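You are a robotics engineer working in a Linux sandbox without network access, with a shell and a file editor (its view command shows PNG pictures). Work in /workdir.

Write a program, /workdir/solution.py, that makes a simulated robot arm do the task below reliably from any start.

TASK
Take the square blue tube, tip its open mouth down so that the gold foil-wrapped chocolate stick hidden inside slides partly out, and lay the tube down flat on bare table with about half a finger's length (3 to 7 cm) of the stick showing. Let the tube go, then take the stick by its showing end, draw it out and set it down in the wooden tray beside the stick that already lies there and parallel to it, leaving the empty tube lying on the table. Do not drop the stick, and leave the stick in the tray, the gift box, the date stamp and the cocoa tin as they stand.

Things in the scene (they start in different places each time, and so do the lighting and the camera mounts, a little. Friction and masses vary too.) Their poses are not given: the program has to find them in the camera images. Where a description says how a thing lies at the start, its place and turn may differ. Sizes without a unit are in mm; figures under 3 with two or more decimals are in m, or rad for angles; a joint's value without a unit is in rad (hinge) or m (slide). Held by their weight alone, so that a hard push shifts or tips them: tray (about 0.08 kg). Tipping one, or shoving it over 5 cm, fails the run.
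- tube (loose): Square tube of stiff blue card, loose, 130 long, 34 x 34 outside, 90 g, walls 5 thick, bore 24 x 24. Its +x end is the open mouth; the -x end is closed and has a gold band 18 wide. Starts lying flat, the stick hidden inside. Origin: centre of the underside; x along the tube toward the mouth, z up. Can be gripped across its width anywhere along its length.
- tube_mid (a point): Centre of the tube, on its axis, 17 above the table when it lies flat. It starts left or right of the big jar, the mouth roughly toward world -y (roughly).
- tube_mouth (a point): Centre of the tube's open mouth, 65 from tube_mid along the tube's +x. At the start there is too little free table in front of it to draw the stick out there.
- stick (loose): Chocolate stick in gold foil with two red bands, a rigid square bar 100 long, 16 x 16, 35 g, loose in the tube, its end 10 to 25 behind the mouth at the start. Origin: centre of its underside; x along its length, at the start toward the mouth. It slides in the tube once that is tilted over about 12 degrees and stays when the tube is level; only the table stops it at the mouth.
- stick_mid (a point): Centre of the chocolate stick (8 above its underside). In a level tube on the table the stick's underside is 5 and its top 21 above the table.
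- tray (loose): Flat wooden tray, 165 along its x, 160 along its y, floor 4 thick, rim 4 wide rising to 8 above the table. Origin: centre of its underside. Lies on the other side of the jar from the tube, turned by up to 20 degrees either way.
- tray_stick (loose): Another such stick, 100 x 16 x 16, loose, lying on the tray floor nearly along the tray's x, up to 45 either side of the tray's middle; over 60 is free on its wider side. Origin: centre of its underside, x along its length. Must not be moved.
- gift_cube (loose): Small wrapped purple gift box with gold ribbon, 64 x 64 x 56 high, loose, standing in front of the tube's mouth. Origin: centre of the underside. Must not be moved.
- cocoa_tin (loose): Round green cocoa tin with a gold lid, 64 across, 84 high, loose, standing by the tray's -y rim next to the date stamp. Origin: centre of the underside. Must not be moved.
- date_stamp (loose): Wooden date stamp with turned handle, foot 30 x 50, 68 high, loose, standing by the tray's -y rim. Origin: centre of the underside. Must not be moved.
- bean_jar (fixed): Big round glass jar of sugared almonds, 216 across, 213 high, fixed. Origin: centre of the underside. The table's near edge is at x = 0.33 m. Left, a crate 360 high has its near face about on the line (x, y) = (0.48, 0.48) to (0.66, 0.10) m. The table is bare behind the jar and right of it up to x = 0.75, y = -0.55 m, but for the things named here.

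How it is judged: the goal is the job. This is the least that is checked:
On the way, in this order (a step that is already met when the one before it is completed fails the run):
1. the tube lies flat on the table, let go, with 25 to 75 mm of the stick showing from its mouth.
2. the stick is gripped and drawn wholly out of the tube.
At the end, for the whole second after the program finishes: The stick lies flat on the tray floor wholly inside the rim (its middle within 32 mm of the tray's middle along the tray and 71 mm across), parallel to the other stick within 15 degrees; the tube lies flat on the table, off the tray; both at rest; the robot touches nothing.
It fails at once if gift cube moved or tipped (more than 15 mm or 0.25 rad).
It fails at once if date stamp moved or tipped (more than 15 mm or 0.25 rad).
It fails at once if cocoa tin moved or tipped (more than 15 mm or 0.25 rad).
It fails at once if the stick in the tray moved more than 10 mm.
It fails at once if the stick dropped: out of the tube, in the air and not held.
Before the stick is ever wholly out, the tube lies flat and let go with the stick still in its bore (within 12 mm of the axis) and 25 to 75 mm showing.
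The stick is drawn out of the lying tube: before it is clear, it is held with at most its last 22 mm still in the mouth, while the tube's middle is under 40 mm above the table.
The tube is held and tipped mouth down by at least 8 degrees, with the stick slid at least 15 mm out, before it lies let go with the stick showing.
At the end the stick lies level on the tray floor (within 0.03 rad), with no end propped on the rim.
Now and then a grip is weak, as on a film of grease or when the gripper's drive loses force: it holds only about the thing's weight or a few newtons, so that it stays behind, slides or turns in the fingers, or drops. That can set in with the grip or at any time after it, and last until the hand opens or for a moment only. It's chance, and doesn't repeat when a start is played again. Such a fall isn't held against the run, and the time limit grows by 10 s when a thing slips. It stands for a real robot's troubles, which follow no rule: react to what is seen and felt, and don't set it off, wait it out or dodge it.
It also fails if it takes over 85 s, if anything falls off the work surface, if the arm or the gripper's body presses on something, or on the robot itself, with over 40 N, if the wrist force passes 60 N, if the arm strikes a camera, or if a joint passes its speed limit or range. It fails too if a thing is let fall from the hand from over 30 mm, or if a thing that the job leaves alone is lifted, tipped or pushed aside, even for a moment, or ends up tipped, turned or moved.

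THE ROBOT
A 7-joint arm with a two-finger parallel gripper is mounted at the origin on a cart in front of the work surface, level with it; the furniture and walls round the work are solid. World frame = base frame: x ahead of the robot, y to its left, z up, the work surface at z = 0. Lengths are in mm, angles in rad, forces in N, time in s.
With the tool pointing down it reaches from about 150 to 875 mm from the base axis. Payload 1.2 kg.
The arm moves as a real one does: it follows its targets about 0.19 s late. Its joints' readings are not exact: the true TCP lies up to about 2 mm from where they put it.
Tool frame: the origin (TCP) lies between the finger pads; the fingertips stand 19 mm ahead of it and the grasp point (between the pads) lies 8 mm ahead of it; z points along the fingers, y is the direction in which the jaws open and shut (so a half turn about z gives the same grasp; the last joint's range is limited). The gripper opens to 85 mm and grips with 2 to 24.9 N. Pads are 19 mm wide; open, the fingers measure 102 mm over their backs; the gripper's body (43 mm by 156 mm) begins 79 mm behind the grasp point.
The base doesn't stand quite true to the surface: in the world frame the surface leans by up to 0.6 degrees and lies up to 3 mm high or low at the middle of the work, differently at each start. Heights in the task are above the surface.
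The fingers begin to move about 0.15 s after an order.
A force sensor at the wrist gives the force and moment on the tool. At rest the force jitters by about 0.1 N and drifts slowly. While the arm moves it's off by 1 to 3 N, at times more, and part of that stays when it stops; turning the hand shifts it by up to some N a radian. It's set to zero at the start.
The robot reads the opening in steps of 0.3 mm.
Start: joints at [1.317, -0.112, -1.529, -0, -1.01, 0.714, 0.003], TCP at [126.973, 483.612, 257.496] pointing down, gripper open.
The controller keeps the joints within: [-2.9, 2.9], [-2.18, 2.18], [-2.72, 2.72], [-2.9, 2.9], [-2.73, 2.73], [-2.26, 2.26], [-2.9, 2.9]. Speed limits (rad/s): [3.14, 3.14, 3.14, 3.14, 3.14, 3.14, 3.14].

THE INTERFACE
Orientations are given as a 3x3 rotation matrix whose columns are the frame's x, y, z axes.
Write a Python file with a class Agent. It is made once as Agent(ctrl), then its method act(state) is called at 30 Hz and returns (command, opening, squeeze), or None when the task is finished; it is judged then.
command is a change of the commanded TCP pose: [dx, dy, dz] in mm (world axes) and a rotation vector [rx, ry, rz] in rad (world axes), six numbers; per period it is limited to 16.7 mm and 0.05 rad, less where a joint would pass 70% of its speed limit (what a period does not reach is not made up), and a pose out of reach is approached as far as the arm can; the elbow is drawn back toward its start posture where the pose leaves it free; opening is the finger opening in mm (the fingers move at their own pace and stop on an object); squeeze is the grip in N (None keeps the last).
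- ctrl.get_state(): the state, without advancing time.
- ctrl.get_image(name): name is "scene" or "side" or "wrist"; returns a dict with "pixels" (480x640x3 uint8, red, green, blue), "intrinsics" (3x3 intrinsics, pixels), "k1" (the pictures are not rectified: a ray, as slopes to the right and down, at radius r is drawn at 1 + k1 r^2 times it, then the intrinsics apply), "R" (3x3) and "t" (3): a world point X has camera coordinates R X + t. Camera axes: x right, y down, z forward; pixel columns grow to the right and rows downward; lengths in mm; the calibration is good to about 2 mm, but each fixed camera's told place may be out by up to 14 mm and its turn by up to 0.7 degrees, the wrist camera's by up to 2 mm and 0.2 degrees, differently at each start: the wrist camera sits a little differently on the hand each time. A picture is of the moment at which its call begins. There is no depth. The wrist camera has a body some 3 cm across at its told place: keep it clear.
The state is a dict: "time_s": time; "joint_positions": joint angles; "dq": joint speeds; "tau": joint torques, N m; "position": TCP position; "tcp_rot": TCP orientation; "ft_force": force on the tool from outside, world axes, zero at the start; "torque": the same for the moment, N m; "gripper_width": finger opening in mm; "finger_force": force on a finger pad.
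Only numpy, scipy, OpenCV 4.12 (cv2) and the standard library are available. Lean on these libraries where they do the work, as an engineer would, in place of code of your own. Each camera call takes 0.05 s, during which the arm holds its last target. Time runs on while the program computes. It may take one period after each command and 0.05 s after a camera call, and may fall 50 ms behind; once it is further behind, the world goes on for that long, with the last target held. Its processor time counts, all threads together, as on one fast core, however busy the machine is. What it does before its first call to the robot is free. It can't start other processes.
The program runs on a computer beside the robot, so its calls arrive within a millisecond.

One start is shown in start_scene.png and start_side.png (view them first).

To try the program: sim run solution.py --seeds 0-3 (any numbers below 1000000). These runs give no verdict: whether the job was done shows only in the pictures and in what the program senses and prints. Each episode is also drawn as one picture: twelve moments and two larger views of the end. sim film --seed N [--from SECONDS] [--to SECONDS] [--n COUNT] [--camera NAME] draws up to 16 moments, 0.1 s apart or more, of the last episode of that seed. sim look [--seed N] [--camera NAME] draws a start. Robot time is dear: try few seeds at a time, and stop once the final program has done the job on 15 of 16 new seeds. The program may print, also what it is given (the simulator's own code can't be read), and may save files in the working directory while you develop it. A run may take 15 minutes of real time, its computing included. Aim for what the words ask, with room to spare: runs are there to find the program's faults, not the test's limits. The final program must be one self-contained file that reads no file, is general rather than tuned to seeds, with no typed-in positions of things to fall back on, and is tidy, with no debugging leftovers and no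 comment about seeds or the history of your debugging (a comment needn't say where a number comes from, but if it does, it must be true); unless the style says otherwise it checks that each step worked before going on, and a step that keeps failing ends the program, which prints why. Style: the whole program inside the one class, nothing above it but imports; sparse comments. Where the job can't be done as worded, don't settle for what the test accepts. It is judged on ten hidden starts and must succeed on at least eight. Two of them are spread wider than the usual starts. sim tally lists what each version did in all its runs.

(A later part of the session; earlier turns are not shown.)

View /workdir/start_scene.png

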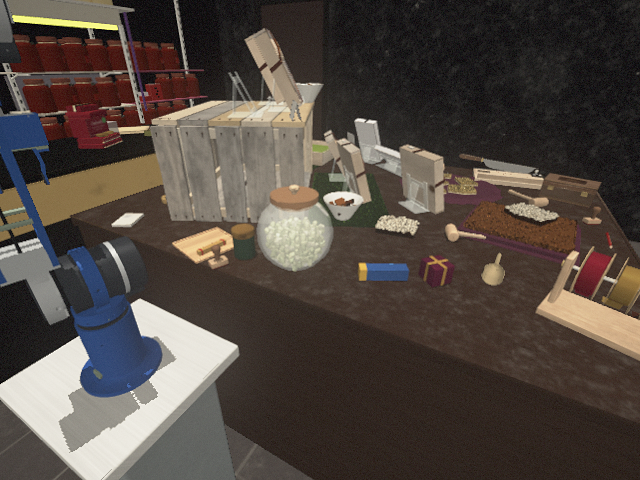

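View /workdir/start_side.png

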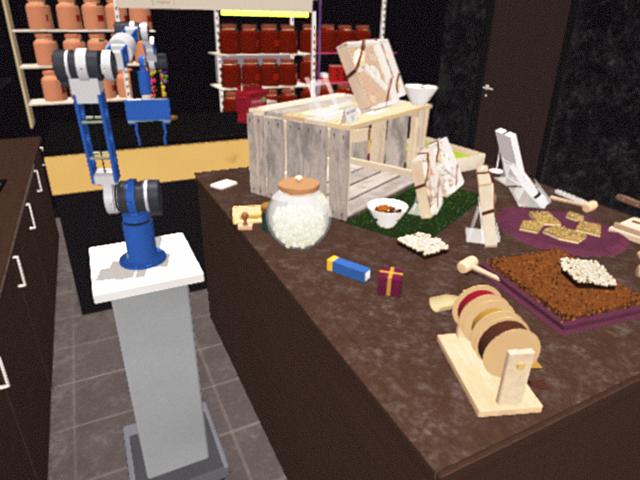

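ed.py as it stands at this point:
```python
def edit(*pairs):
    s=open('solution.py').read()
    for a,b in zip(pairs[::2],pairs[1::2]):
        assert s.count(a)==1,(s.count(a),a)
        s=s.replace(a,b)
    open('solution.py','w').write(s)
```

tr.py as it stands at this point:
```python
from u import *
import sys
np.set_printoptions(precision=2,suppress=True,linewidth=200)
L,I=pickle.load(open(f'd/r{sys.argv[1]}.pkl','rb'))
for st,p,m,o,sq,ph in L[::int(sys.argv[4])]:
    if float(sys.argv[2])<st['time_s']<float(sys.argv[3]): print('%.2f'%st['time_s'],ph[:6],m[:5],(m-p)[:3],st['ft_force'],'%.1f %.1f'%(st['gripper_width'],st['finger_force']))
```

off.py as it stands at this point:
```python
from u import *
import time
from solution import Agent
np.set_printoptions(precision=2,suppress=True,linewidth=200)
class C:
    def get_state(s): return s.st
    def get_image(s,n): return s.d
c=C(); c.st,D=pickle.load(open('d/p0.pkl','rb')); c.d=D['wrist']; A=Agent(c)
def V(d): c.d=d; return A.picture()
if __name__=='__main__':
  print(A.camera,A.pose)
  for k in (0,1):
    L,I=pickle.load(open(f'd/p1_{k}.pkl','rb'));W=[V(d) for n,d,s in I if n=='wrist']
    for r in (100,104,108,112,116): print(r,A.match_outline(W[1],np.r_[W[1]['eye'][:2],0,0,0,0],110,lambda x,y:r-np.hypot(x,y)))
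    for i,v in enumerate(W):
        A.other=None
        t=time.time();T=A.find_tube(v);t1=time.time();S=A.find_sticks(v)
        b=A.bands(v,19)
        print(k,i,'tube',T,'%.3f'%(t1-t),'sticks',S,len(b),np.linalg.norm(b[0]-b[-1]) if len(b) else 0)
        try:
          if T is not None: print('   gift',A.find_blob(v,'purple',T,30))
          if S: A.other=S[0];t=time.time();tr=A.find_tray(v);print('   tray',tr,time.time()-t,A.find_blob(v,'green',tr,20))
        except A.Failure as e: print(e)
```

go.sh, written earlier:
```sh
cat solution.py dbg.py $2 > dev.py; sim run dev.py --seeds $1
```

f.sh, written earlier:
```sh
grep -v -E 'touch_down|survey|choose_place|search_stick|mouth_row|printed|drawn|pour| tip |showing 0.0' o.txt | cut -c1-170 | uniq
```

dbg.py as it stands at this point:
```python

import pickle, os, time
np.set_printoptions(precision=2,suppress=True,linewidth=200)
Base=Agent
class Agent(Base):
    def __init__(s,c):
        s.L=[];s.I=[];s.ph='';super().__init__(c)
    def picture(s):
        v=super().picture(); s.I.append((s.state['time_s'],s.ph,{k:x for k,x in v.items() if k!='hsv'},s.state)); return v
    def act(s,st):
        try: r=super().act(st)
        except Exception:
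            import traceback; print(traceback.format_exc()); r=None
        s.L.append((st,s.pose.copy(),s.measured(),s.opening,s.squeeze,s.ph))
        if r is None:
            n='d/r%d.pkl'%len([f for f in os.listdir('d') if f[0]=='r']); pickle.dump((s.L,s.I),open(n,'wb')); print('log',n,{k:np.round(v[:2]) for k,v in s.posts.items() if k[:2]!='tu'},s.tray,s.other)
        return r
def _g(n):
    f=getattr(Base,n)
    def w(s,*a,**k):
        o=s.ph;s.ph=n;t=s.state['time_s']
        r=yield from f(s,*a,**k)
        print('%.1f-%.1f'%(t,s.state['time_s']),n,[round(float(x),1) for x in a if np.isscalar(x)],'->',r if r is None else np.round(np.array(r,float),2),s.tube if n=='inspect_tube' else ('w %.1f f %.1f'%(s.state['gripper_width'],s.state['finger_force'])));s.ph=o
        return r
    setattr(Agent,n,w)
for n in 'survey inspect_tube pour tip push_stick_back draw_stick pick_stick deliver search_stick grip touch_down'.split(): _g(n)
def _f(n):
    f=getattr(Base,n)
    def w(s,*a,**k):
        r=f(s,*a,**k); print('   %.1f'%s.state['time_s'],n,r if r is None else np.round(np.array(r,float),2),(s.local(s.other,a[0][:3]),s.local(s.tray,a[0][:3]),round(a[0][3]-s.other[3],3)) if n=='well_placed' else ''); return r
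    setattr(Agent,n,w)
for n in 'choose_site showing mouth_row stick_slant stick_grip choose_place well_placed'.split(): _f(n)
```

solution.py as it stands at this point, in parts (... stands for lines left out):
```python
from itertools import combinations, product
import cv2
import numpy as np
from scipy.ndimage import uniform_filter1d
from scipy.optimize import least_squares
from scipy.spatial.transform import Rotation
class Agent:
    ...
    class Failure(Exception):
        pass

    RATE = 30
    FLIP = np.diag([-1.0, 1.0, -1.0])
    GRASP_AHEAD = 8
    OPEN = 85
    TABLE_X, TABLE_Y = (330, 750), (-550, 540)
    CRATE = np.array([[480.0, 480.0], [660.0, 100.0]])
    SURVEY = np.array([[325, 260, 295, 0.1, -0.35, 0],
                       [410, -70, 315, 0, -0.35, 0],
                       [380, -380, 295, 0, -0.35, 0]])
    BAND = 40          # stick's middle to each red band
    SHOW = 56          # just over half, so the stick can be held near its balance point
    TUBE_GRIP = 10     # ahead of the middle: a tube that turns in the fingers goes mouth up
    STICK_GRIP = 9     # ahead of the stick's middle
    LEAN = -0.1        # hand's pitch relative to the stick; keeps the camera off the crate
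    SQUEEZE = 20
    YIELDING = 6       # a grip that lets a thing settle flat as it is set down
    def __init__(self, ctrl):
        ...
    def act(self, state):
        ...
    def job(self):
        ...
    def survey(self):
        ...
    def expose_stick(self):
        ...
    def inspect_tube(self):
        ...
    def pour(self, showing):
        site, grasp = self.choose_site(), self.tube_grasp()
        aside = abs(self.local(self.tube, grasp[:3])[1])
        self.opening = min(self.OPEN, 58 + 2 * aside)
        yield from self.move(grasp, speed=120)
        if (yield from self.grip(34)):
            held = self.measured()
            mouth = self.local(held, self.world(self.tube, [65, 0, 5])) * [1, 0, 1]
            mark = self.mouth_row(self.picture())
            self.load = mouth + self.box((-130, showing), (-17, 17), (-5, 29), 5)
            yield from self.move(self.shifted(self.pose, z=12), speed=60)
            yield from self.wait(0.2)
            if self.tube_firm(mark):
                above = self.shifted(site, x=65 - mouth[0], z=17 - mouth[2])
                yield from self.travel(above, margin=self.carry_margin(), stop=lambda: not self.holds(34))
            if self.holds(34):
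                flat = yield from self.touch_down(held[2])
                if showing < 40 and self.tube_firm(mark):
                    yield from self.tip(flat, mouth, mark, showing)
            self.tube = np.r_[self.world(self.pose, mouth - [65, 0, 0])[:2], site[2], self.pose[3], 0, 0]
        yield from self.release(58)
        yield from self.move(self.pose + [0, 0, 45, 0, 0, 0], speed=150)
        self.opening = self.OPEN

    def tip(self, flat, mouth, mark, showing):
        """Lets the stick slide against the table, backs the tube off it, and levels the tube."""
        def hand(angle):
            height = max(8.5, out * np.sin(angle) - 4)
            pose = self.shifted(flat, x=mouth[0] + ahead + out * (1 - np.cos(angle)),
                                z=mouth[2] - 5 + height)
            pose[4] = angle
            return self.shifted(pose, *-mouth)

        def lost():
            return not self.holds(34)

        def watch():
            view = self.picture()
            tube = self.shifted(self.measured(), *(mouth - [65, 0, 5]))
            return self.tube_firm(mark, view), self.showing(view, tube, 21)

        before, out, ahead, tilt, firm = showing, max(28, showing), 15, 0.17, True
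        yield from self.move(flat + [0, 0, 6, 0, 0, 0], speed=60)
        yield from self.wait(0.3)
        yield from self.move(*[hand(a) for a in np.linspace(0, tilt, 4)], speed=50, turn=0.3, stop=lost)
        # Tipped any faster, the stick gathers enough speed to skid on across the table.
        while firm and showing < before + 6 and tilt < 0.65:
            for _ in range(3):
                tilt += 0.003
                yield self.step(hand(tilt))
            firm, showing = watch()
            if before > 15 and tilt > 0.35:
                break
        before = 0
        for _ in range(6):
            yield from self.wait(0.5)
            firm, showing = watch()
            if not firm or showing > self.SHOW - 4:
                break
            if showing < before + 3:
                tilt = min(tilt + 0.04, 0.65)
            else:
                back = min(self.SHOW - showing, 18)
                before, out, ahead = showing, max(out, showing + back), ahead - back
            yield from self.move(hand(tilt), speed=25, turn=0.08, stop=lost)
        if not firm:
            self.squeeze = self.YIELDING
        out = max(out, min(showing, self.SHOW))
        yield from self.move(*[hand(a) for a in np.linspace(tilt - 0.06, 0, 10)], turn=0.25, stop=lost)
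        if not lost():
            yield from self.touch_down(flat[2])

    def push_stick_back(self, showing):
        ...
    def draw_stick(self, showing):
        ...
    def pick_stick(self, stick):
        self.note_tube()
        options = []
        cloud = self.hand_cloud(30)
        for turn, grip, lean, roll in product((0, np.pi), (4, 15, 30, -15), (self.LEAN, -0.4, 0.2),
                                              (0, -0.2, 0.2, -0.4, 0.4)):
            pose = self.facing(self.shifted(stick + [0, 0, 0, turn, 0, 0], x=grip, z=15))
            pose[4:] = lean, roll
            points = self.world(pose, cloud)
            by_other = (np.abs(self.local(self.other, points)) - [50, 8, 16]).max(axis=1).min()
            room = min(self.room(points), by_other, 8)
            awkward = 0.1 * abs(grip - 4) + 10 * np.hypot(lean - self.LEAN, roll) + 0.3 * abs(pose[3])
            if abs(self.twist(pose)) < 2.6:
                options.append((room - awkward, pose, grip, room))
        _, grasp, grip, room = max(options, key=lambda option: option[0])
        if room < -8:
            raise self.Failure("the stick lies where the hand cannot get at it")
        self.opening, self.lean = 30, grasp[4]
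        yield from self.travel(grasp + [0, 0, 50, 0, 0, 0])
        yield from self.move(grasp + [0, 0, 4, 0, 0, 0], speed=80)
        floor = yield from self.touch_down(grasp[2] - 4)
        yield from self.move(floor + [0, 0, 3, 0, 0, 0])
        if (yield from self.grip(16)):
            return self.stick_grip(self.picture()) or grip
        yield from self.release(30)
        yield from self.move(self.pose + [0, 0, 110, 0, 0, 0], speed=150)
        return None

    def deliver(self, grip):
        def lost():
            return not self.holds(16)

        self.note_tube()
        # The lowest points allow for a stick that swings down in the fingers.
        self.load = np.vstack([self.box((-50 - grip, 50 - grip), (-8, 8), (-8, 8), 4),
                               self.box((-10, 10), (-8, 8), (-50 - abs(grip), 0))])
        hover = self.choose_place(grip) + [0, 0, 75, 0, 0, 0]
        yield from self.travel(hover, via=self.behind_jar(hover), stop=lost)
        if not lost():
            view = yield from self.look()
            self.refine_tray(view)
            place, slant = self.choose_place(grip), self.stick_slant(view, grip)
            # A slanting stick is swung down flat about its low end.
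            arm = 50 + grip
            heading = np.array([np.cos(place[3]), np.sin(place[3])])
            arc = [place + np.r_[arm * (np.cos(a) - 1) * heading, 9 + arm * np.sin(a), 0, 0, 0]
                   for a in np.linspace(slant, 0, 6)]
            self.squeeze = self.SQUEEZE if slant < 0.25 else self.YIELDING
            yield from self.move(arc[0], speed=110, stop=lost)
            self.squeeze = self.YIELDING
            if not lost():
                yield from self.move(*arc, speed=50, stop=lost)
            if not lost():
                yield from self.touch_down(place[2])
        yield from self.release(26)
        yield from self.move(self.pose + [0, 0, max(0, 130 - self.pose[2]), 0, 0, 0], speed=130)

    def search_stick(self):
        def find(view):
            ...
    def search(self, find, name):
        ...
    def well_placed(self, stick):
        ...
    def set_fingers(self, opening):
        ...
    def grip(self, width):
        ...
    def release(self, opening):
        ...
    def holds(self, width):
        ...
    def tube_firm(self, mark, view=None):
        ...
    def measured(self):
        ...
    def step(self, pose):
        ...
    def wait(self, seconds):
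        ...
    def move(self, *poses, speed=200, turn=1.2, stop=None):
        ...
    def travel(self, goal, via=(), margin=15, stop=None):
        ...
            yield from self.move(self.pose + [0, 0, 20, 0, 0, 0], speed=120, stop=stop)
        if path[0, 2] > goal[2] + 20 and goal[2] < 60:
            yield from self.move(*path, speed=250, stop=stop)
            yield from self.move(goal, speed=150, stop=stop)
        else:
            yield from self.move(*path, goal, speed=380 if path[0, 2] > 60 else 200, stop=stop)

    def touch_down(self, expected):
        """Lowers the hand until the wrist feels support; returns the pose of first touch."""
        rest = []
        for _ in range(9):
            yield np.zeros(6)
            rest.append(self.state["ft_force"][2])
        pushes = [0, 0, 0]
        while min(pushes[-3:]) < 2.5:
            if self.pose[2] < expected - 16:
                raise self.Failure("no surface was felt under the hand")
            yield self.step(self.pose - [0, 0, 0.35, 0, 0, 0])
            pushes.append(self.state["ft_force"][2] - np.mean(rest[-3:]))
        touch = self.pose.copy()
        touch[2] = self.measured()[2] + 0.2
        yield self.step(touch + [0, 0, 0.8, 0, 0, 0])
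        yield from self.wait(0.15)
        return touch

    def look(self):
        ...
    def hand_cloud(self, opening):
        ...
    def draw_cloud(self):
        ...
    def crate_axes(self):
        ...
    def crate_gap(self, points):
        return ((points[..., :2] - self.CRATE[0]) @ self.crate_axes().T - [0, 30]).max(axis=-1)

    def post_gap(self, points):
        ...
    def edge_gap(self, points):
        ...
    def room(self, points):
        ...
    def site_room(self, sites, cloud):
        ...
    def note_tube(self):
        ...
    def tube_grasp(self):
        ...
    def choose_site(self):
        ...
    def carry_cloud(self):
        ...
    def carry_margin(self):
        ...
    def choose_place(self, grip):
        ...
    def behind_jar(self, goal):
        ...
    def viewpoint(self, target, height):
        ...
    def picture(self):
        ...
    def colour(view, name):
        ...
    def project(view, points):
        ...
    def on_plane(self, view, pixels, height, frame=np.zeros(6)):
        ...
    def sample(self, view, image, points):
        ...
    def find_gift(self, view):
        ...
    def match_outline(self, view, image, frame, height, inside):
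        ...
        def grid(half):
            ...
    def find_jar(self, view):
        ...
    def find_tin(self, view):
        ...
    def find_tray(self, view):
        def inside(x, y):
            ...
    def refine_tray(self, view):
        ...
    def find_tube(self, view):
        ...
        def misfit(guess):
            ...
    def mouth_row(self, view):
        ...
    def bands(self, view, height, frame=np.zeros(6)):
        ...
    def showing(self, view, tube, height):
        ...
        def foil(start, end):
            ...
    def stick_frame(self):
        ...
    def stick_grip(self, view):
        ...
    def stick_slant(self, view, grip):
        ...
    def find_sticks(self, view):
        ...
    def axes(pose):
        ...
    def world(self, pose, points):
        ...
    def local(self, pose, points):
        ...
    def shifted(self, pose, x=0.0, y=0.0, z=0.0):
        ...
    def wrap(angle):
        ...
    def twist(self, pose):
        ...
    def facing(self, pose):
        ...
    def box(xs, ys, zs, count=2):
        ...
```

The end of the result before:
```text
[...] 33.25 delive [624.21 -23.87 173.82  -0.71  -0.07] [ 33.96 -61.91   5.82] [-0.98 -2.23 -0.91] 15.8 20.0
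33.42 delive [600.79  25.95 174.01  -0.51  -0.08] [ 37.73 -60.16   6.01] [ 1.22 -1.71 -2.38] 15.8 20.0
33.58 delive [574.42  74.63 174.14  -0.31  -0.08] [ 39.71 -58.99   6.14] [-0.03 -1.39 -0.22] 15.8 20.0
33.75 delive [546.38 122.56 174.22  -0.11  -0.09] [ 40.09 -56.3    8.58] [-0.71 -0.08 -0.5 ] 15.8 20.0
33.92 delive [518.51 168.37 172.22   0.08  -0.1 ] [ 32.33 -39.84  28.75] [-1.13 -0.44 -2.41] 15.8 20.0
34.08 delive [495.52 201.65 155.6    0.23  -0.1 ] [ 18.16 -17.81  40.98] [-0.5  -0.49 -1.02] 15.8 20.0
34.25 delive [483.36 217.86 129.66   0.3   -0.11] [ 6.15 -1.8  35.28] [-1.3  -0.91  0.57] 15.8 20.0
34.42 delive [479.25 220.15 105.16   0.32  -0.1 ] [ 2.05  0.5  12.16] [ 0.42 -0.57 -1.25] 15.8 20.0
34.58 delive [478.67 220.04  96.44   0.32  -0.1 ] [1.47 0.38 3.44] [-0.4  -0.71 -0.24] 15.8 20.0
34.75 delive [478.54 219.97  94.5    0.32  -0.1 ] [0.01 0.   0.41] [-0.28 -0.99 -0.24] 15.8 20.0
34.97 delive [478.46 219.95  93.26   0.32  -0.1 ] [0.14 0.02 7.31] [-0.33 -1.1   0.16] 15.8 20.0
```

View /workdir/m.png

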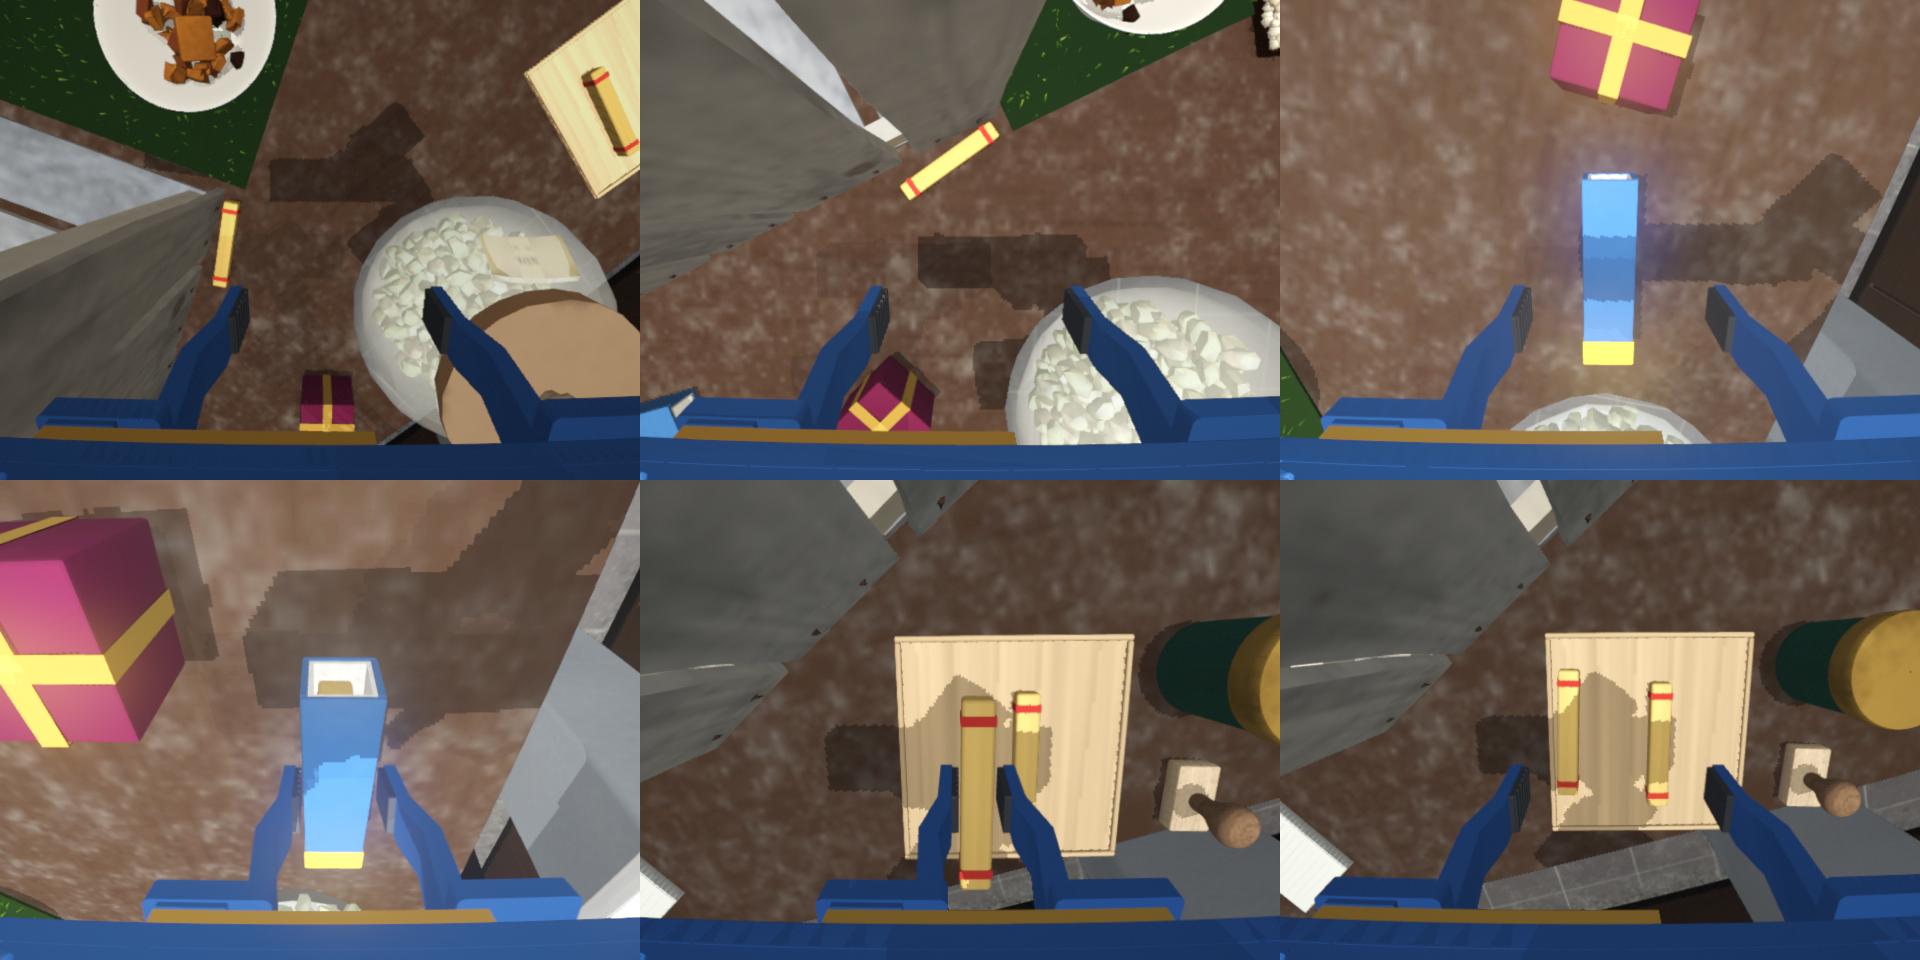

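```bash
cd /workdir; python3 - <<'E'
from ed import edit
edit('''        if room < -8:
            raise self.Failure("the stick lies where the hand cannot get at it")
''','''        if room < -4:
            yield from self.drag_clear(stick)
            return None
''','(0, -0.2, 0.2, -0.4, 0.4)','(0, -0.2, 0.2)',
'''    def deliver(self, grip):''','''    def drag_clear(self, stick):
        """Pulls a stick away from an obstacle under the tips of the closed fingers."""
        options, cloud = [], self.hand_cloud(0)
        for heading, (turn, lean) in product(np.arange(24) * np.pi / 12, ((np.pi, -0.6), (0, 0.5))):
            top = np.r_[stick[:2], 16, heading, 0, 0]
            pose = self.facing(self.shifted(top + [0, 0, 0, turn, lean, 0], x=-8 * np.sign(lean), z=11))
            pull = self.shifted(top, x=70) - top
            if abs(self.twist(pose)) < 2.4 and self.room(self.world(pose, cloud[cloud[:, 2] > 0])) > 0:
                options.append((self.room(np.array([(top + pull)[:3]])), pose, pull))
        if not options:
            raise self.Failure("the stick lies where the hand cannot get at it")
        _, pose, pull = max(options, key=lambda option: option[0])
        yield from self.set_fingers(3)
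        yield from self.travel(pose + pull + [0, 0, 50, 0, 0, 0])
        yield from self.move(pose + [0, 0, 14, 0, 0, 0], speed=100)
        touch = yield from self.touch_down(pose[2] - 14)
        yield from self.move(touch + pull - [0, 0, 1, 0, 0, 0], speed=60)
        yield from self.move(self.pose + [0, 0, 110, 0, 0, 0], speed=150)

    def deliver(self, grip):''',
'def touch_down(self, expected):','def touch_down(self, lowest, must_feel=True):',
'''            if self.pose[2] < expected - 16:
                raise self.Failure("no surface was felt under the hand")
''','''            if self.pose[2] < lowest:
                if must_feel:
                    raise self.Failure("no surface was felt under the hand")
                break
''','touch_down(held[2])','touch_down(held[2] - 20)','touch_down(flat[2])','touch_down(flat[2] - 6, must_feel=False)',
'touch_down(grasp[2] - 4)','touch_down(grasp[2] - 20)','touch_down(place[2])','touch_down(place[2] - 18)',
'grasp + [0, 0, 4, 0, 0, 0]','grasp + [0, 0, 9, 0, 0, 0]',
'''[0, 0, 3, 0, 0, 0])
''','''[0, 0, 3, 0, 0, 0])
        yield from self.wait(0.3)
''','9 + arm * np.sin(a)','12 + arm * np.sin(a)')
E
sed -i 's/pick_stick deliver/pick_stick drag_clear deliver/' dbg.py
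(cat inj.py; echo "PH,DT,W='tip',7.5,50"; cat inj.py | sed 's/Dbg/Dbg2/;s/t0/t1/g;s/done/done2/g;s/PH/"deliver"/;s/DT/0.7/g;s/,W,/,30,/') > iB.py
(sh go.sh 8 iC.py; sh go.sh 9 iB.py) > o.txt; sh f.sh; grep drawn o.txt
```

```text
seed 8: ran (40.56 s, 0.17 s of it while the program computed)
  peaks (forces smoothed over 0.04 s; joint_speed as a share of its limit): {'wrist_N': 7.26, 'joint_speed': 0.63}
    5.3-8.3 inspect_tube [] -> 0.0 [404.29 248.75   0.65   5.02   0.     0.  ]
       8.3 choose_site [420.   365.     0.65  -1.26   0.     0.  ] 
    9.4-10.1 grip [34.0] -> 0.0 w 34.0 f 6.3
    11.1-12.0 inspect_tube [] -> 0.0 [404.14 248.46   1.03   5.02   0.     0.  ]
       12.0 choose_site [420.   365.     1.03  -1.27   0.     0.  ] 
    13.1-13.8 grip [34.0] -> 1.0 w 34.0 f 20.0
       22.5 showing 27.95 
       23.0 showing 30.05 
       24.5 showing 48.09 
       25.7 showing 56.73 
       30.7 showing 57.79 
    29.8-30.7 inspect_tube [] -> 57.79 [418.45 376.44   0.92   5.02   0.     0.  ]
    32.2-32.9 grip [16.0] -> 1.0 w 15.8 f 20.0
       34.4 stick_grip 8.36 
    30.7-34.4 draw_stick [57.8] -> 8.36 w 15.8 f 20.0
    34.4-36.6 deliver [8.4] -> None w 27.7 f 0.0
       37.7 well_placed 0.0 (array([ 79.31, 351.47,   0.  ]), array([ 87.3 , 376.02,   4.  ]), np.float64(-1.155))
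       39.2 well_placed 0.0 (array([ 78.4 , 350.76,   0.  ]), array([ 86.36, 375.35,   4.  ]), np.float64(-1.162))
    Stopped: the stick lies where the hand cannot get at it.
    log d/r16.pkl {'jar': array([486., -96.]), 'gift': array([447., 113.]), 'tin': array([ 541., -518.])} [ 508.99 -373.93    0.     -0.11    0.      0.  ] [ 506.07 -345.
1 run
seed 9: ran (49.02 s, 0.2 s of it while the program computed)
  peaks (forces smoothed over 0.04 s; joint_speed as a share of its limit): {'wrist_N': 9.93, 'joint_speed': 0.54}
    5.3-7.9 inspect_tube [] -> 0.0 [ 521.47 -267.19    0.86    4.93    0.      0.  ]
       7.9 choose_site [ 450.   -295.      0.86   -1.61    0.      0.  ] 
    9.1-9.8 grip [34.0] -> 1.0 w 34.0 f 19.9
       18.6 showing 14.81 
       19.1 showing 21.65 
       20.7 showing 37.75 
       21.3 showing 29.66 
       23.6 showing 39.7 
    22.4-23.6 inspect_tube [] -> 39.7 [ 446.85 -285.83    1.35    4.72    0.      0.  ]
    25.1-25.8 grip [16.0] -> 1.0 w 15.8 f 19.9
       27.6 stick_grip 26.65 
    23.6-27.6 draw_stick [39.7] -> 26.65 w 15.8 f 19.9
    27.6-28.6 deliver [26.6] -> None w 27.7 f 0.0
       29.7 well_placed 0.0 (array([-170.67, -670.09,    0.  ]), array([-191.33, -618.73,    4.  ]), np.float64(1.312))
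       31.9 well_placed 0.0 (array([-170.33, -672.53,    0.  ]), array([-191.09, -621.18,    4.  ]), np.float64(1.306))
    37.0-37.7 grip [16.0] -> 1.0 w 15.8 f 24.5
       37.7 stick_grip 5.36 
    31.9-37.7 pick_stick [] -> 5.36 w 15.8 f 24.5
       42.0 stick_grip 5.55 
       42.0 stick_slant 0.0 
    37.7-46.6 deliver [5.4] -> None w 26.0 f 0.0
       47.7 well_placed 1.0 (array([ -6.13, -42.11,   0.  ]), array([-1.81,  2.17,  4.  ]), np.float64(0.002))
    Done: the stick lies in the tray.
    log d/r17.pkl {'jar': array([488., -96.]), 'gift': array([ 550., -409.]), 'tin': array([549., 119.])} [457.78 231.86   0.     0.28   0.     0.  ] [451.44 275.81   4. 
1 run
seed 8 drawn, picture: /workdir/pics/film_20_8.png
seed 9 drawn, picture: /workdir/pics/film_21_9.png
```

```bash
cd /workdir; python3 tr.py 17 31.9 38.5 8; python3 - <<'E'
from off import *
O=[]
for n,ts in ((16,(37.7,39.2)),(17,(21.3,23.6,31.9,37.7))):
    L,I=pickle.load(open(f'd/r{n}.pkl','rb'))
    for t in ts:
        i=min(I,key=lambda i:abs(i[0]-t));O.append(i[2]['pixels'][...,::-1]); print(A.find_sticks(V(i[2])))
cv2.imwrite('m.png',np.vstack([np.hstack(O[k:k+3]) for k in (0,3)]))
E
```

View /workdir/m.png

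```text
32.07 pick_s [ 392.28 -414.86  130.99    0.01   -0.2 ] [-2.32  0.66 -0.52] [-0.81 -1.19 -0.3 ] 84.1 0.0
32.33 pick_s [ 393.69 -412.94  128.39    0.11   -0.19] [-9.41  2.3  -3.13] [-1.79 -0.7  -0.93] 53.5 0.0
32.60 pick_s [ 402.4  -412.8   128.52    0.37   -0.17] [-11.36   2.09  -3.  ] [-1.38  0.59 -0.27] 30.3 0.0
32.87 pick_s [ 412.64 -412.39  128.55    0.69   -0.15] [-11.78   2.15  -2.97] [ 1.23 -0.42 -0.04] 30.0 0.0
33.13 pick_s [ 423.81 -413.05  128.51    1.01   -0.13] [-11.26   1.15  -3.01] [-0.02 -1.37 -0.6 ] 30.0 0.0
33.40 pick_s [ 433.96 -412.65  125.3     1.32   -0.11] [-8.63  1.3  19.58] [-0.59  0.09  0.47] 30.0 0.0
33.67 pick_s [ 443.76 -412.3    98.77    1.51   -0.1 ] [-0.19  1.61 27.62] [ 0.67  0.37 -0.28] 30.0 0.0
33.93 pick_s [ 444.14 -410.54   70.88    1.54   -0.1 ] [0.19 3.37 8.1 ] [ 0.31 -0.76  0.3 ] 30.0 0.0
34.20 pick_s [ 440.49 -414.78   57.4     1.54   -0.1 ] [-3.47 -0.87 15.06] [ 0.02 -0.11 -0.03] 30.0 0.0
34.47 pick_s [ 441.38 -412.9    37.16    1.54   -0.1 ] [-2.57  1.    8.64] [ 0.45 -0.08 -0.48] 30.0 0.0
34.73 touch_ [ 442.04 -412.19   27.46    1.54   -0.1 ] [-1.91  1.71 -0.54] [ 0.46 -0.13 -0.09] 30.0 0.0
35.00 touch_ [ 442.33 -412.29   26.67    1.54   -0.1 ] [-1.62  1.62  0.42] [ 0.37 -0.11 -0.29] 30.0 0.0
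35.27 touch_ [ 442.18 -412.17   24.21    1.54   -0.1 ] [-1.77  1.74  0.76] [0.15 0.1  0.1 ] 30.0 0.0
35.53 touch_ [ 442.15 -412.17   21.4     1.54   -0.1 ] [-1.8   1.74  0.75] [-0.23 -0.31 -0.15] 30.0 0.0
35.80 touch_ [ 442.12 -412.18   18.59    1.54   -0.1 ] [-1.83  1.72  0.74] [0.03 0.09 0.07] 30.0 0.0
36.07 touch_ [ 442.1  -412.22   15.81    1.54   -0.1 ] [-1.85  1.68  0.76] [ 0.18  0.04 -0.15] 30.0 0.0
36.33 touch_ [ 442.06 -412.24   12.99    1.54   -0.1 ] [-1.89  1.67  0.74] [-0.1   0.26 -0.28] 30.0 0.0
36.60 touch_ [ 442.09 -412.28   12.01    1.54   -0.1 ] [-1.86  1.63 -1.08] [-0.42  0.15  5.35] 30.0 2.7
36.87 pick_s [ 442.06 -412.28   12.      1.54   -0.1 ] [-1.89  1.63 -3.29] [-0.1  -0.03  5.29] 30.0 2.6
37.13 grip [ 442.08 -412.27   12.      1.54   -0.1 ] [-1.88  1.64 -3.29] [-0.05 -0.1   5.37] 30.0 2.7
37.40 grip [ 441.23 -412.18   12.02    1.54   -0.1 ] [-2.72  1.72 -3.27] [-0.35 -0.26  5.56] 23.8 2.8
37.67 delive [ 441.7  -411.96   12.02    1.54   -0.1 ] [-2.25  1.94 -3.71] [-0.19 -0.18  5.25] 15.8 24.5
37.98 delive [ 441.12 -411.24   12.45    1.54   -0.1 ] [ -2.83   2.66 -18.39] [ 0.38 -0.35 -0.55] 15.8 20.0
38.25 delive [ 441.48 -411.35   28.21    1.54   -0.1 ] [ -2.47   2.55 -12.92] [ 0.57  0.31 -0.3 ] 15.8 20.0
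[array([636.64,  -9.63,   4.  ,  -1.3 ,   0.  ,   0.  ]), array([ 502.83, -339.6 ,    4.  ,   -0.14,    0.  ,    0.  ])]
[array([ 502.87, -339.25,    4.  ,   -0.14,    0.  ,    0.  ]), array([635.64, -10.2 ,   4.  ,  -1.31,   0.  ,   0.  ])]
[]
[]
[array([ 443.85, -417.9 ,    4.  ,    1.55,    0.  ,    0.  ])]
[array([ 442.94, -416.7 ,    4.  ,    1.54,    0.  ,    0.  ])]
```

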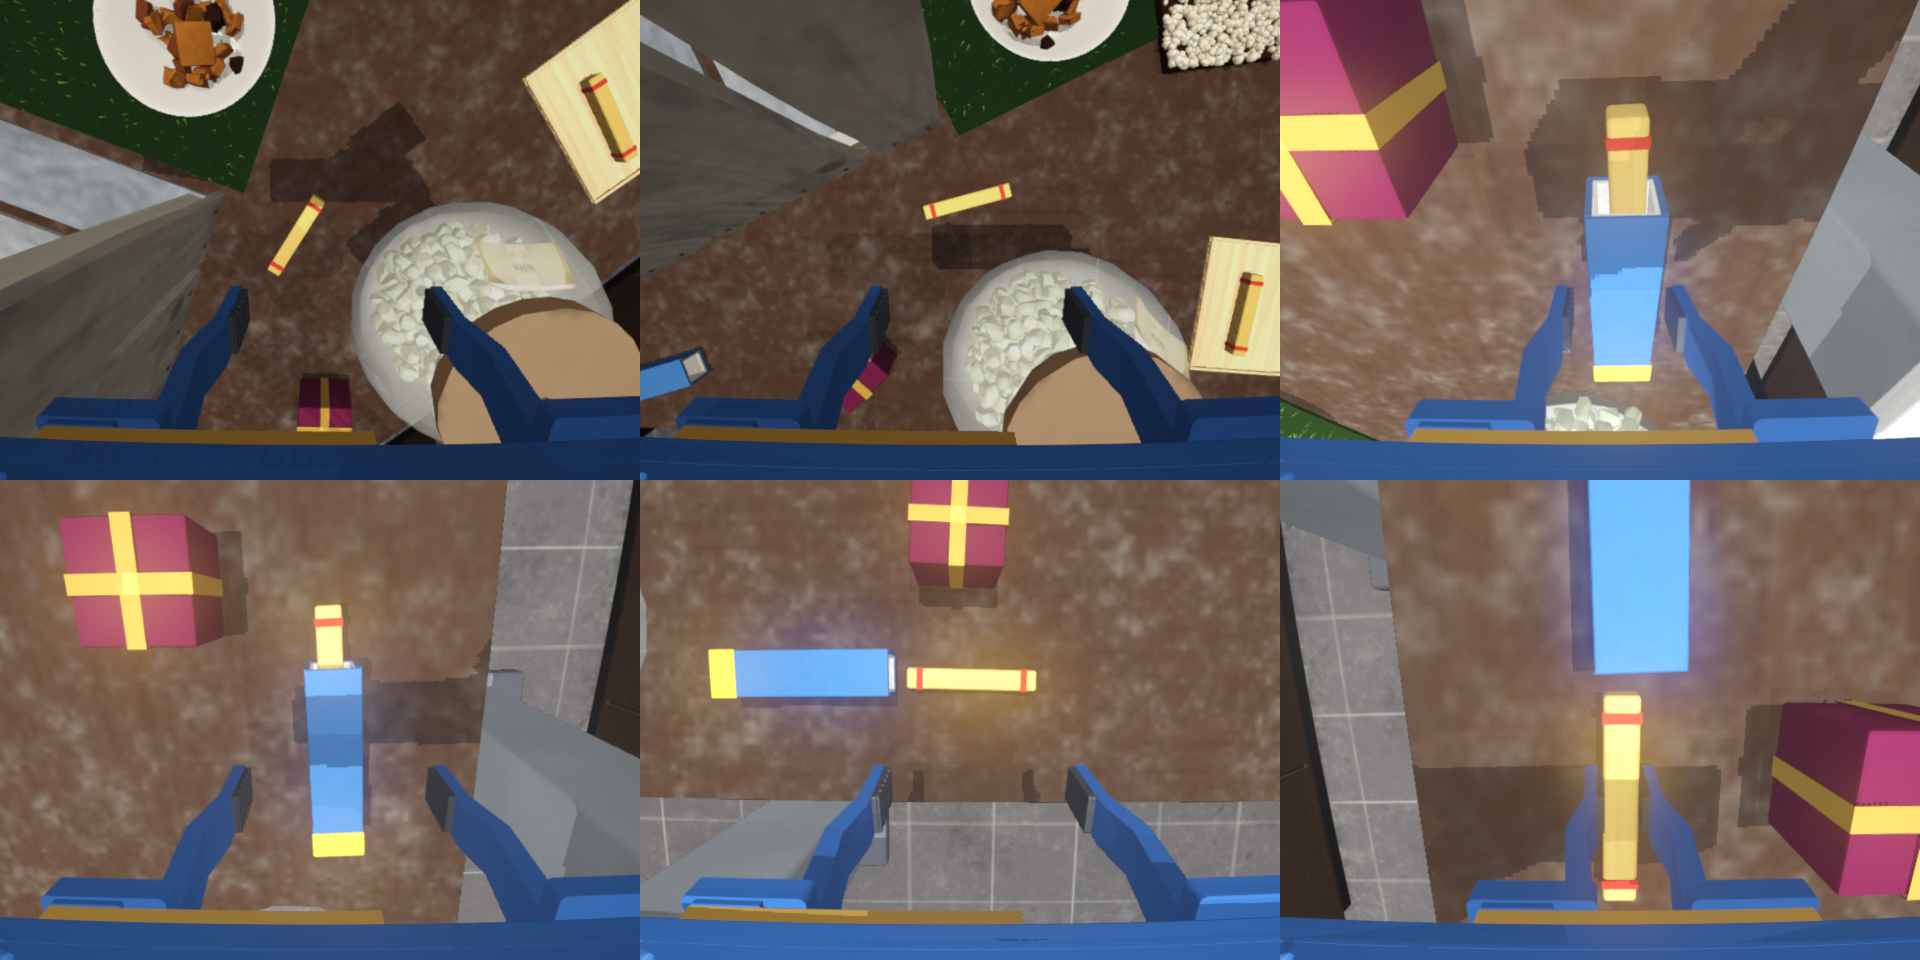

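```bash
cd /workdir; python3 - <<'E'
from ed import edit
s=open('solution.py').read()
old=s[s.index('        options, cloud = [], self.hand_cloud(0)'):s.index('        touch = yield from self.touch_down(pose[2] - 14)')]
edit(old,'''        cloud = self.hand_cloud(0)
        cloud, top = cloud[cloud[:, 2] > 0], np.r_[stick[:2], 16]
        poses = np.array([self.facing(self.shifted(np.r_[top, yaw, lean, 0], x=-8 * np.sign(lean), z=11))
                          for yaw, lean in product(np.arange(24) * np.pi / 12, (0, -0.3, -0.6, 0.4))])
        poses = poses[np.abs(self.twist(poses)) < 2.4]
        options = []
        for heading in np.arange(24) * np.pi / 12:
            pull = 110 * np.array([np.cos(heading), np.sin(heading), 0, 0, 0, 0])
            way = top + np.linspace(0, pull[:3], 6)
            rooms = np.min([self.room(self.world(poses, cloud) + point - top) for point in way], axis=0)
            k = np.argmax(np.minimum(rooms, 20) - 10 * np.abs(poses[:, 4]))
            if rooms[k] > 0 and self.room(way[2:]) > 25:
                options.append((min(self.room(way[-1:]), 2 * self.edge_gap(way[-1])), poses[k], pull))
        if not options:
            raise self.Failure("the stick lies where the hand cannot get at it")
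        _, pose, pull = max(options, key=lambda option: option[0])
        yield from self.set_fingers(3)
        yield from self.travel(pose + [0, 0, 14, 0, 0, 0])
''',
'''        return ((points[..., :2] - self.CRATE[0]) @ self.crate_axes().T - [0, 30]).max(axis=-1)
''','''        out, along = np.moveaxis((points[..., :2] - self.CRATE[0]) @ self.crate_axes().T, -1, 0)
        return np.max([out, along - self.CRATE_ENDS[1], self.CRATE_ENDS[0] - along], axis=0)
''','''[660.0, 100.0]])
''','''[660.0, 100.0]])
    CRATE_ENDS = (-570, 30)
''',
'''        yield from self.move(floor + [0, 0, 3, 0, 0, 0])
        yield from self.wait(0.3)
''','''        for height in (12, 3):
            yield from self.move(floor + [0, 0, height, 0, 0, 0], speed=60)
            yield from self.wait(0.3)
''')
E
(sh go.sh 8 iC.py) > o.txt; sh f.sh; grep drawn o.txt
```

```text
seed 8: ran (37.0 s, 0.25 s of it while the program computed)
  peaks (forces smoothed over 0.04 s; joint_speed as a share of its limit): {'wrist_N': 7.34, 'joint_speed': 0.63}
    5.3-8.3 inspect_tube [] -> 0.0 [404.28 248.76   0.63   5.02   0.     0.  ]
       8.3 choose_site [420.   365.     0.63  -1.26   0.     0.  ] 
    9.5-10.2 grip [34.0] -> 1.0 w 34.0 f 20.0
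       18.5 showing 9.37 
       19.1 showing 24.51 
       20.6 showing 41.76 
       22.0 showing 56.62 
       26.8 showing 57.72 
    25.9-26.8 inspect_tube [] -> 57.72 [415.96 380.27   0.66   5.02   0.     0.  ]
    28.4-29.1 grip [16.0] -> 1.0 w 15.8 f 19.9
       30.6 stick_grip 7.89 
    26.8-30.6 draw_stick [57.7] -> 7.89 w 15.8 f 19.9
    30.6-32.8 deliver [7.9] -> None w 27.7 f 0.0
       33.9 well_placed 0.0 (array([106.75, 426.75,   0.  ]), array([117.73, 450.14,   4.  ]), np.float64(-0.914))
       35.5 well_placed 0.0 (array([105.78, 426.57,   0.  ]), array([116.76, 450.  ,   4.  ]), np.float64(-0.912))
    Stopped: the stick lies where the hand cannot get at it.
    log d/r18.pkl {'jar': array([486., -96.]), 'gift': array([447., 113.]), 'tin': array([ 541., -518.])} [ 508.99 -373.93    0.     -0.11    0.      0.  ] [ 506.07 -345.
1 run
seed 8 drawn, picture: /workdir/pics/film_22_8.png
```

```bash
cd /workdir; python3 - <<'E'
from ed import edit
edit('(0, -0.3, -0.6, 0.4)','(0, -0.3, -0.55, -0.7, 0.3, 0.5)','''        for heading in np.arange(24) * np.pi / 12:
            pull = 110 *''','''        for heading, length in product(np.arange(24) * np.pi / 12, (50, 120)):
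            pull = length *''','if rooms[k] > 0 and self.room(way[2:]) > 25:','if rooms[k] > -4 and self.room(way[1:]) > min(self.room(way[:1]), 25):')
E
cat > t.py <<'E'
from off import *
A.posts={'jar':(486,-96,108,213),'gift':(447,113,47,58),'tin':(541,-518,35,84)}
for p in ((670,63),(636,-10),(600,200),(600,-96),(486,-200),(560,0)):
    def tr(g,**k): print(p,g,sys._getframe(1).f_locals['pull'][:2]); raise KeyError
    import sys
    A.travel=tr;A.state['gripper_width']=3;t=time.time()
    try: list(A.drag_clear(np.r_[p,4,-1.1,0,0]))
    except KeyError: print(time.time()-t)
    except A.Failure as e: print(p,e)
E
python3 t.py; (sh go.sh 8 iC.py) > o.txt; sh f.sh | (head -2; tail -n 20); grep -A20 'deliver' o.txt | cut -c1-150
```

```text
(670, 63) [669.03  63.    43.57   0.    -0.7    0.  ] [-103.92   60.  ]
0.16154861450195312
(636, -10) [639.8   -7.8   42.87   0.52  -0.3    0.  ] [-60.   103.92]
0.1599586009979248
(600, 200) [599.16 199.52  43.57   0.52  -0.7    0.  ] [-103.92   60.  ]
0.1606607437133789
(600, -96) [598.31 -95.55  43.49  -0.26   0.5    0.  ] [ 84.85 -84.85]
0.14997053146362305
(486, -200) [ 486.   -198.25   43.49   -1.57    0.5     0.  ] [  -0. -120.]
0.1666393280029297
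(560, 0) [559.75   0.93  43.57  -1.31  -0.7    0.  ] [12.94 48.3 ]
0.18141436576843262
seed 8: stopped at 39.03 s: the arm or the gripper's body pressed on something with over 40 N (arm wrist1 on bean_jar_c12) (39.03 s, 0.23 s of it while the program comput
  peaks (forces smoothed over 0.04 s; joint_speed as a share of its limit): {'wrist_N': 12.59, 'joint_speed': 0.63}
    30.7-32.9 deliver [7.8] -> None w 27.7 f 0.0
       34.0 well_placed 0.0 (array([115.02, 426.04,   0.  ]), array([125.96, 449.1 ,   4.  ]), np.float64(-0.833))
    32.9-35.7 search_stick [] -> [682.31  59.31   4.    -0.98   0.     0.  ] w 84.6 f 0.0
       35.7 well_placed 0.0 (array([114.24, 426.42,   0.  ]), array([125.2 , 449.52,   4.  ]), np.float64(-0.832))
seed 8 drawn, picture: /workdir/pics/film_23_8.png
1 run
```

```bash
cd /workdir; python3 tr.py 19 38 39.1 6 2>&1 | tail -2; python3 - <<'E'
from ed import edit
edit('''            rooms = np.min([self.room(self.world(poses, cloud) + point - top) for point in way], axis=0)
''','''            rooms = np.min([self.room(points + point - top) for point in way], axis=0)
''','''        poses = poses[np.abs(self.twist(poses)) < 2.4]
''','''        poses = poses[np.abs(self.twist(poses)) < 2.4]
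        # A leaning hand brings the forearm down, between the wrist and the base.
        wrists = self.world(poses, self.box((-50, 50), (-50, 50), (300, 300)))
        points = np.hstack([self.world(poses, cloud),
                            *[wrists * [share, share, 1] - [0, 0, 60] for share in (1, 0.85, 0.7)]])
''','(self.LEAN, -0.4, 0.2)','(self.LEAN, -0.3, 0.2)')
E
python3 t.py; sed -i 's/1\.9,30/2.05,30/' iC.py; (sh go.sh 8 iC.py) > o.txt; head -2 o.txt; grep -A30 'deliver' o.txt | cut -c1-150
```

```text
                    ~~~~^^^^^^^^^^^^^^^^^^^^^^^^^^^^^^
FileNotFoundError: [Errno 2] No such file or directory: 'd/r19.pkl'
(670, 63) [669.03  63.    43.57   0.    -0.7    0.  ] [-103.92   60.  ]
0.1330738067626953
(636, -10) [639.8   -7.8   42.87   0.52  -0.3    0.  ] [-60.   103.92]
0.135451078414917
(600, 200) [599.16 199.52  43.57   0.52  -0.7    0.  ] [-103.92   60.  ]
0.12438344955444336
(600, -96) [595.61 -96.    42.87   0.     0.3    0.  ] [ 84.85 -84.85]
0.1256704330444336
(486, -200) [ 486.   -198.25   43.49   -1.57    0.5     0.  ] [  -0. -120.]
0.13011884689331055
(560, 0) [559.75   0.93  43.57  -1.31  -0.7    0.  ] [12.94 48.3 ]
0.129988431930542
seed 8: ran (37.33 s, 0.33 s of it while the program computed)
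  peaks (forces smoothed over 0.04 s; joint_speed as a share of its limit): {'wrist_N': 7.34, 'joint_speed': 0.63}
    30.7-33.1 deliver [7.8] -> None w 27.7 f 0.0
       34.2 well_placed 0.0 (array([149.69, 376.18,   0.  ]), array([158.61, 397.89,   4.  ]), np.float64(0.315))
    33.1-35.8 search_stick [] -> [709.04   5.54   4.     0.15   0.     0.  ] w 84.6 f 0.0
       35.8 well_placed 0.0 (array([148.65, 377.22,   0.  ]), array([157.62, 398.97,   4.  ]), np.float64(0.297))
    Stopped: the stick lies where the hand cannot get at it.
    log d/r19.pkl {'jar': array([486., -96.]), 'gift': array([447., 113.]), 'tin': array([ 541., -518.])} [ 508.99 -373.93    0.     -0.11    0.      
seed 8 drawn, picture: /workdir/pics/film_24_8.png
1 run
```

```bash
cd /workdir; python3 - <<'E'
from ed import edit
s=open('solution.py').read()
edit(s[s.index('    def drag_clear'):s.index('    def deliver')],'',
'''            yield from self.drag_clear(stick)
            return None
''','''            raise self.Failure("the stick lies where the hand cannot get at it")
''','(0, -0.2, 0.2)','(0, -0.25, 0.25)','(self.LEAN, -0.3, 0.2)','(self.LEAN, -0.25, 0.2)')
E
sh go.sh 15,18,20,32,38 > o.txt; sh f.sh
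```

```text
seed 15: stopped at 0.00 s: the program stopped with an error, or used up its computing time (0.0 s)
  peaks (forces smoothed over 0.04 s; joint_speed as a share of its limit): {'wrist_N': 0.0, 'joint_speed': 0.0}
    Traceback (most recent call last):
      File "/workdir/dev.py", line 823, in <module>
      File "/workdir/dev.py", line 816, in _g
        f=getattr(Base,n)
    AttributeError: type object 'Agent' has no attribute 'drag_clear'
seed 18: stopped at 0.00 s: the program stopped with an error, or used up its computing time (0.0 s)
  peaks (forces smoothed over 0.04 s; joint_speed as a share of its limit): {'wrist_N': 0.0, 'joint_speed': 0.0}
    Traceback (most recent call last):
      File "/workdir/dev.py", line 823, in <module>
      File "/workdir/dev.py", line 816, in _g
        f=getattr(Base,n)
    AttributeError: type object 'Agent' has no attribute 'drag_clear'
seed 20: stopped at 0.00 s: the program stopped with an error, or used up its computing time (0.0 s)
  peaks (forces smoothed over 0.04 s; joint_speed as a share of its limit): {'wrist_N': 0.0, 'joint_speed': 0.0}
    Traceback (most recent call last):
      File "/workdir/dev.py", line 823, in <module>
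      File "/workdir/dev.py", line 816, in _g
        f=getattr(Base,n)
    AttributeError: type object 'Agent' has no attribute 'drag_clear'
seed 32: stopped at 0.00 s: the program stopped with an error, or used up its computing time (0.0 s)
  peaks (forces smoothed over 0.04 s; joint_speed as a share of its limit): {'wrist_N': 0.0, 'joint_speed': 0.0}
    Traceback (most recent call last):
      File "/workdir/dev.py", line 823, in <module>
      File "/workdir/dev.py", line 816, in _g
        f=getattr(Base,n)
    AttributeError: type object 'Agent' has no attribute 'drag_clear'
seed 38: stopped at 0.00 s: the program stopped with an error, or used up its computing time (0.0 s)
  peaks (forces smoothed over 0.04 s; joint_speed as a share of its limit): {'wrist_N': 0.0, 'joint_speed': 0.0}
    Traceback (most recent call last):
      File "/workdir/dev.py", line 823, in <module>
      File "/workdir/dev.py", line 816, in _g
        f=getattr(Base,n)
    AttributeError: type object 'Agent' has no attribute 'drag_clear'
5 run
```

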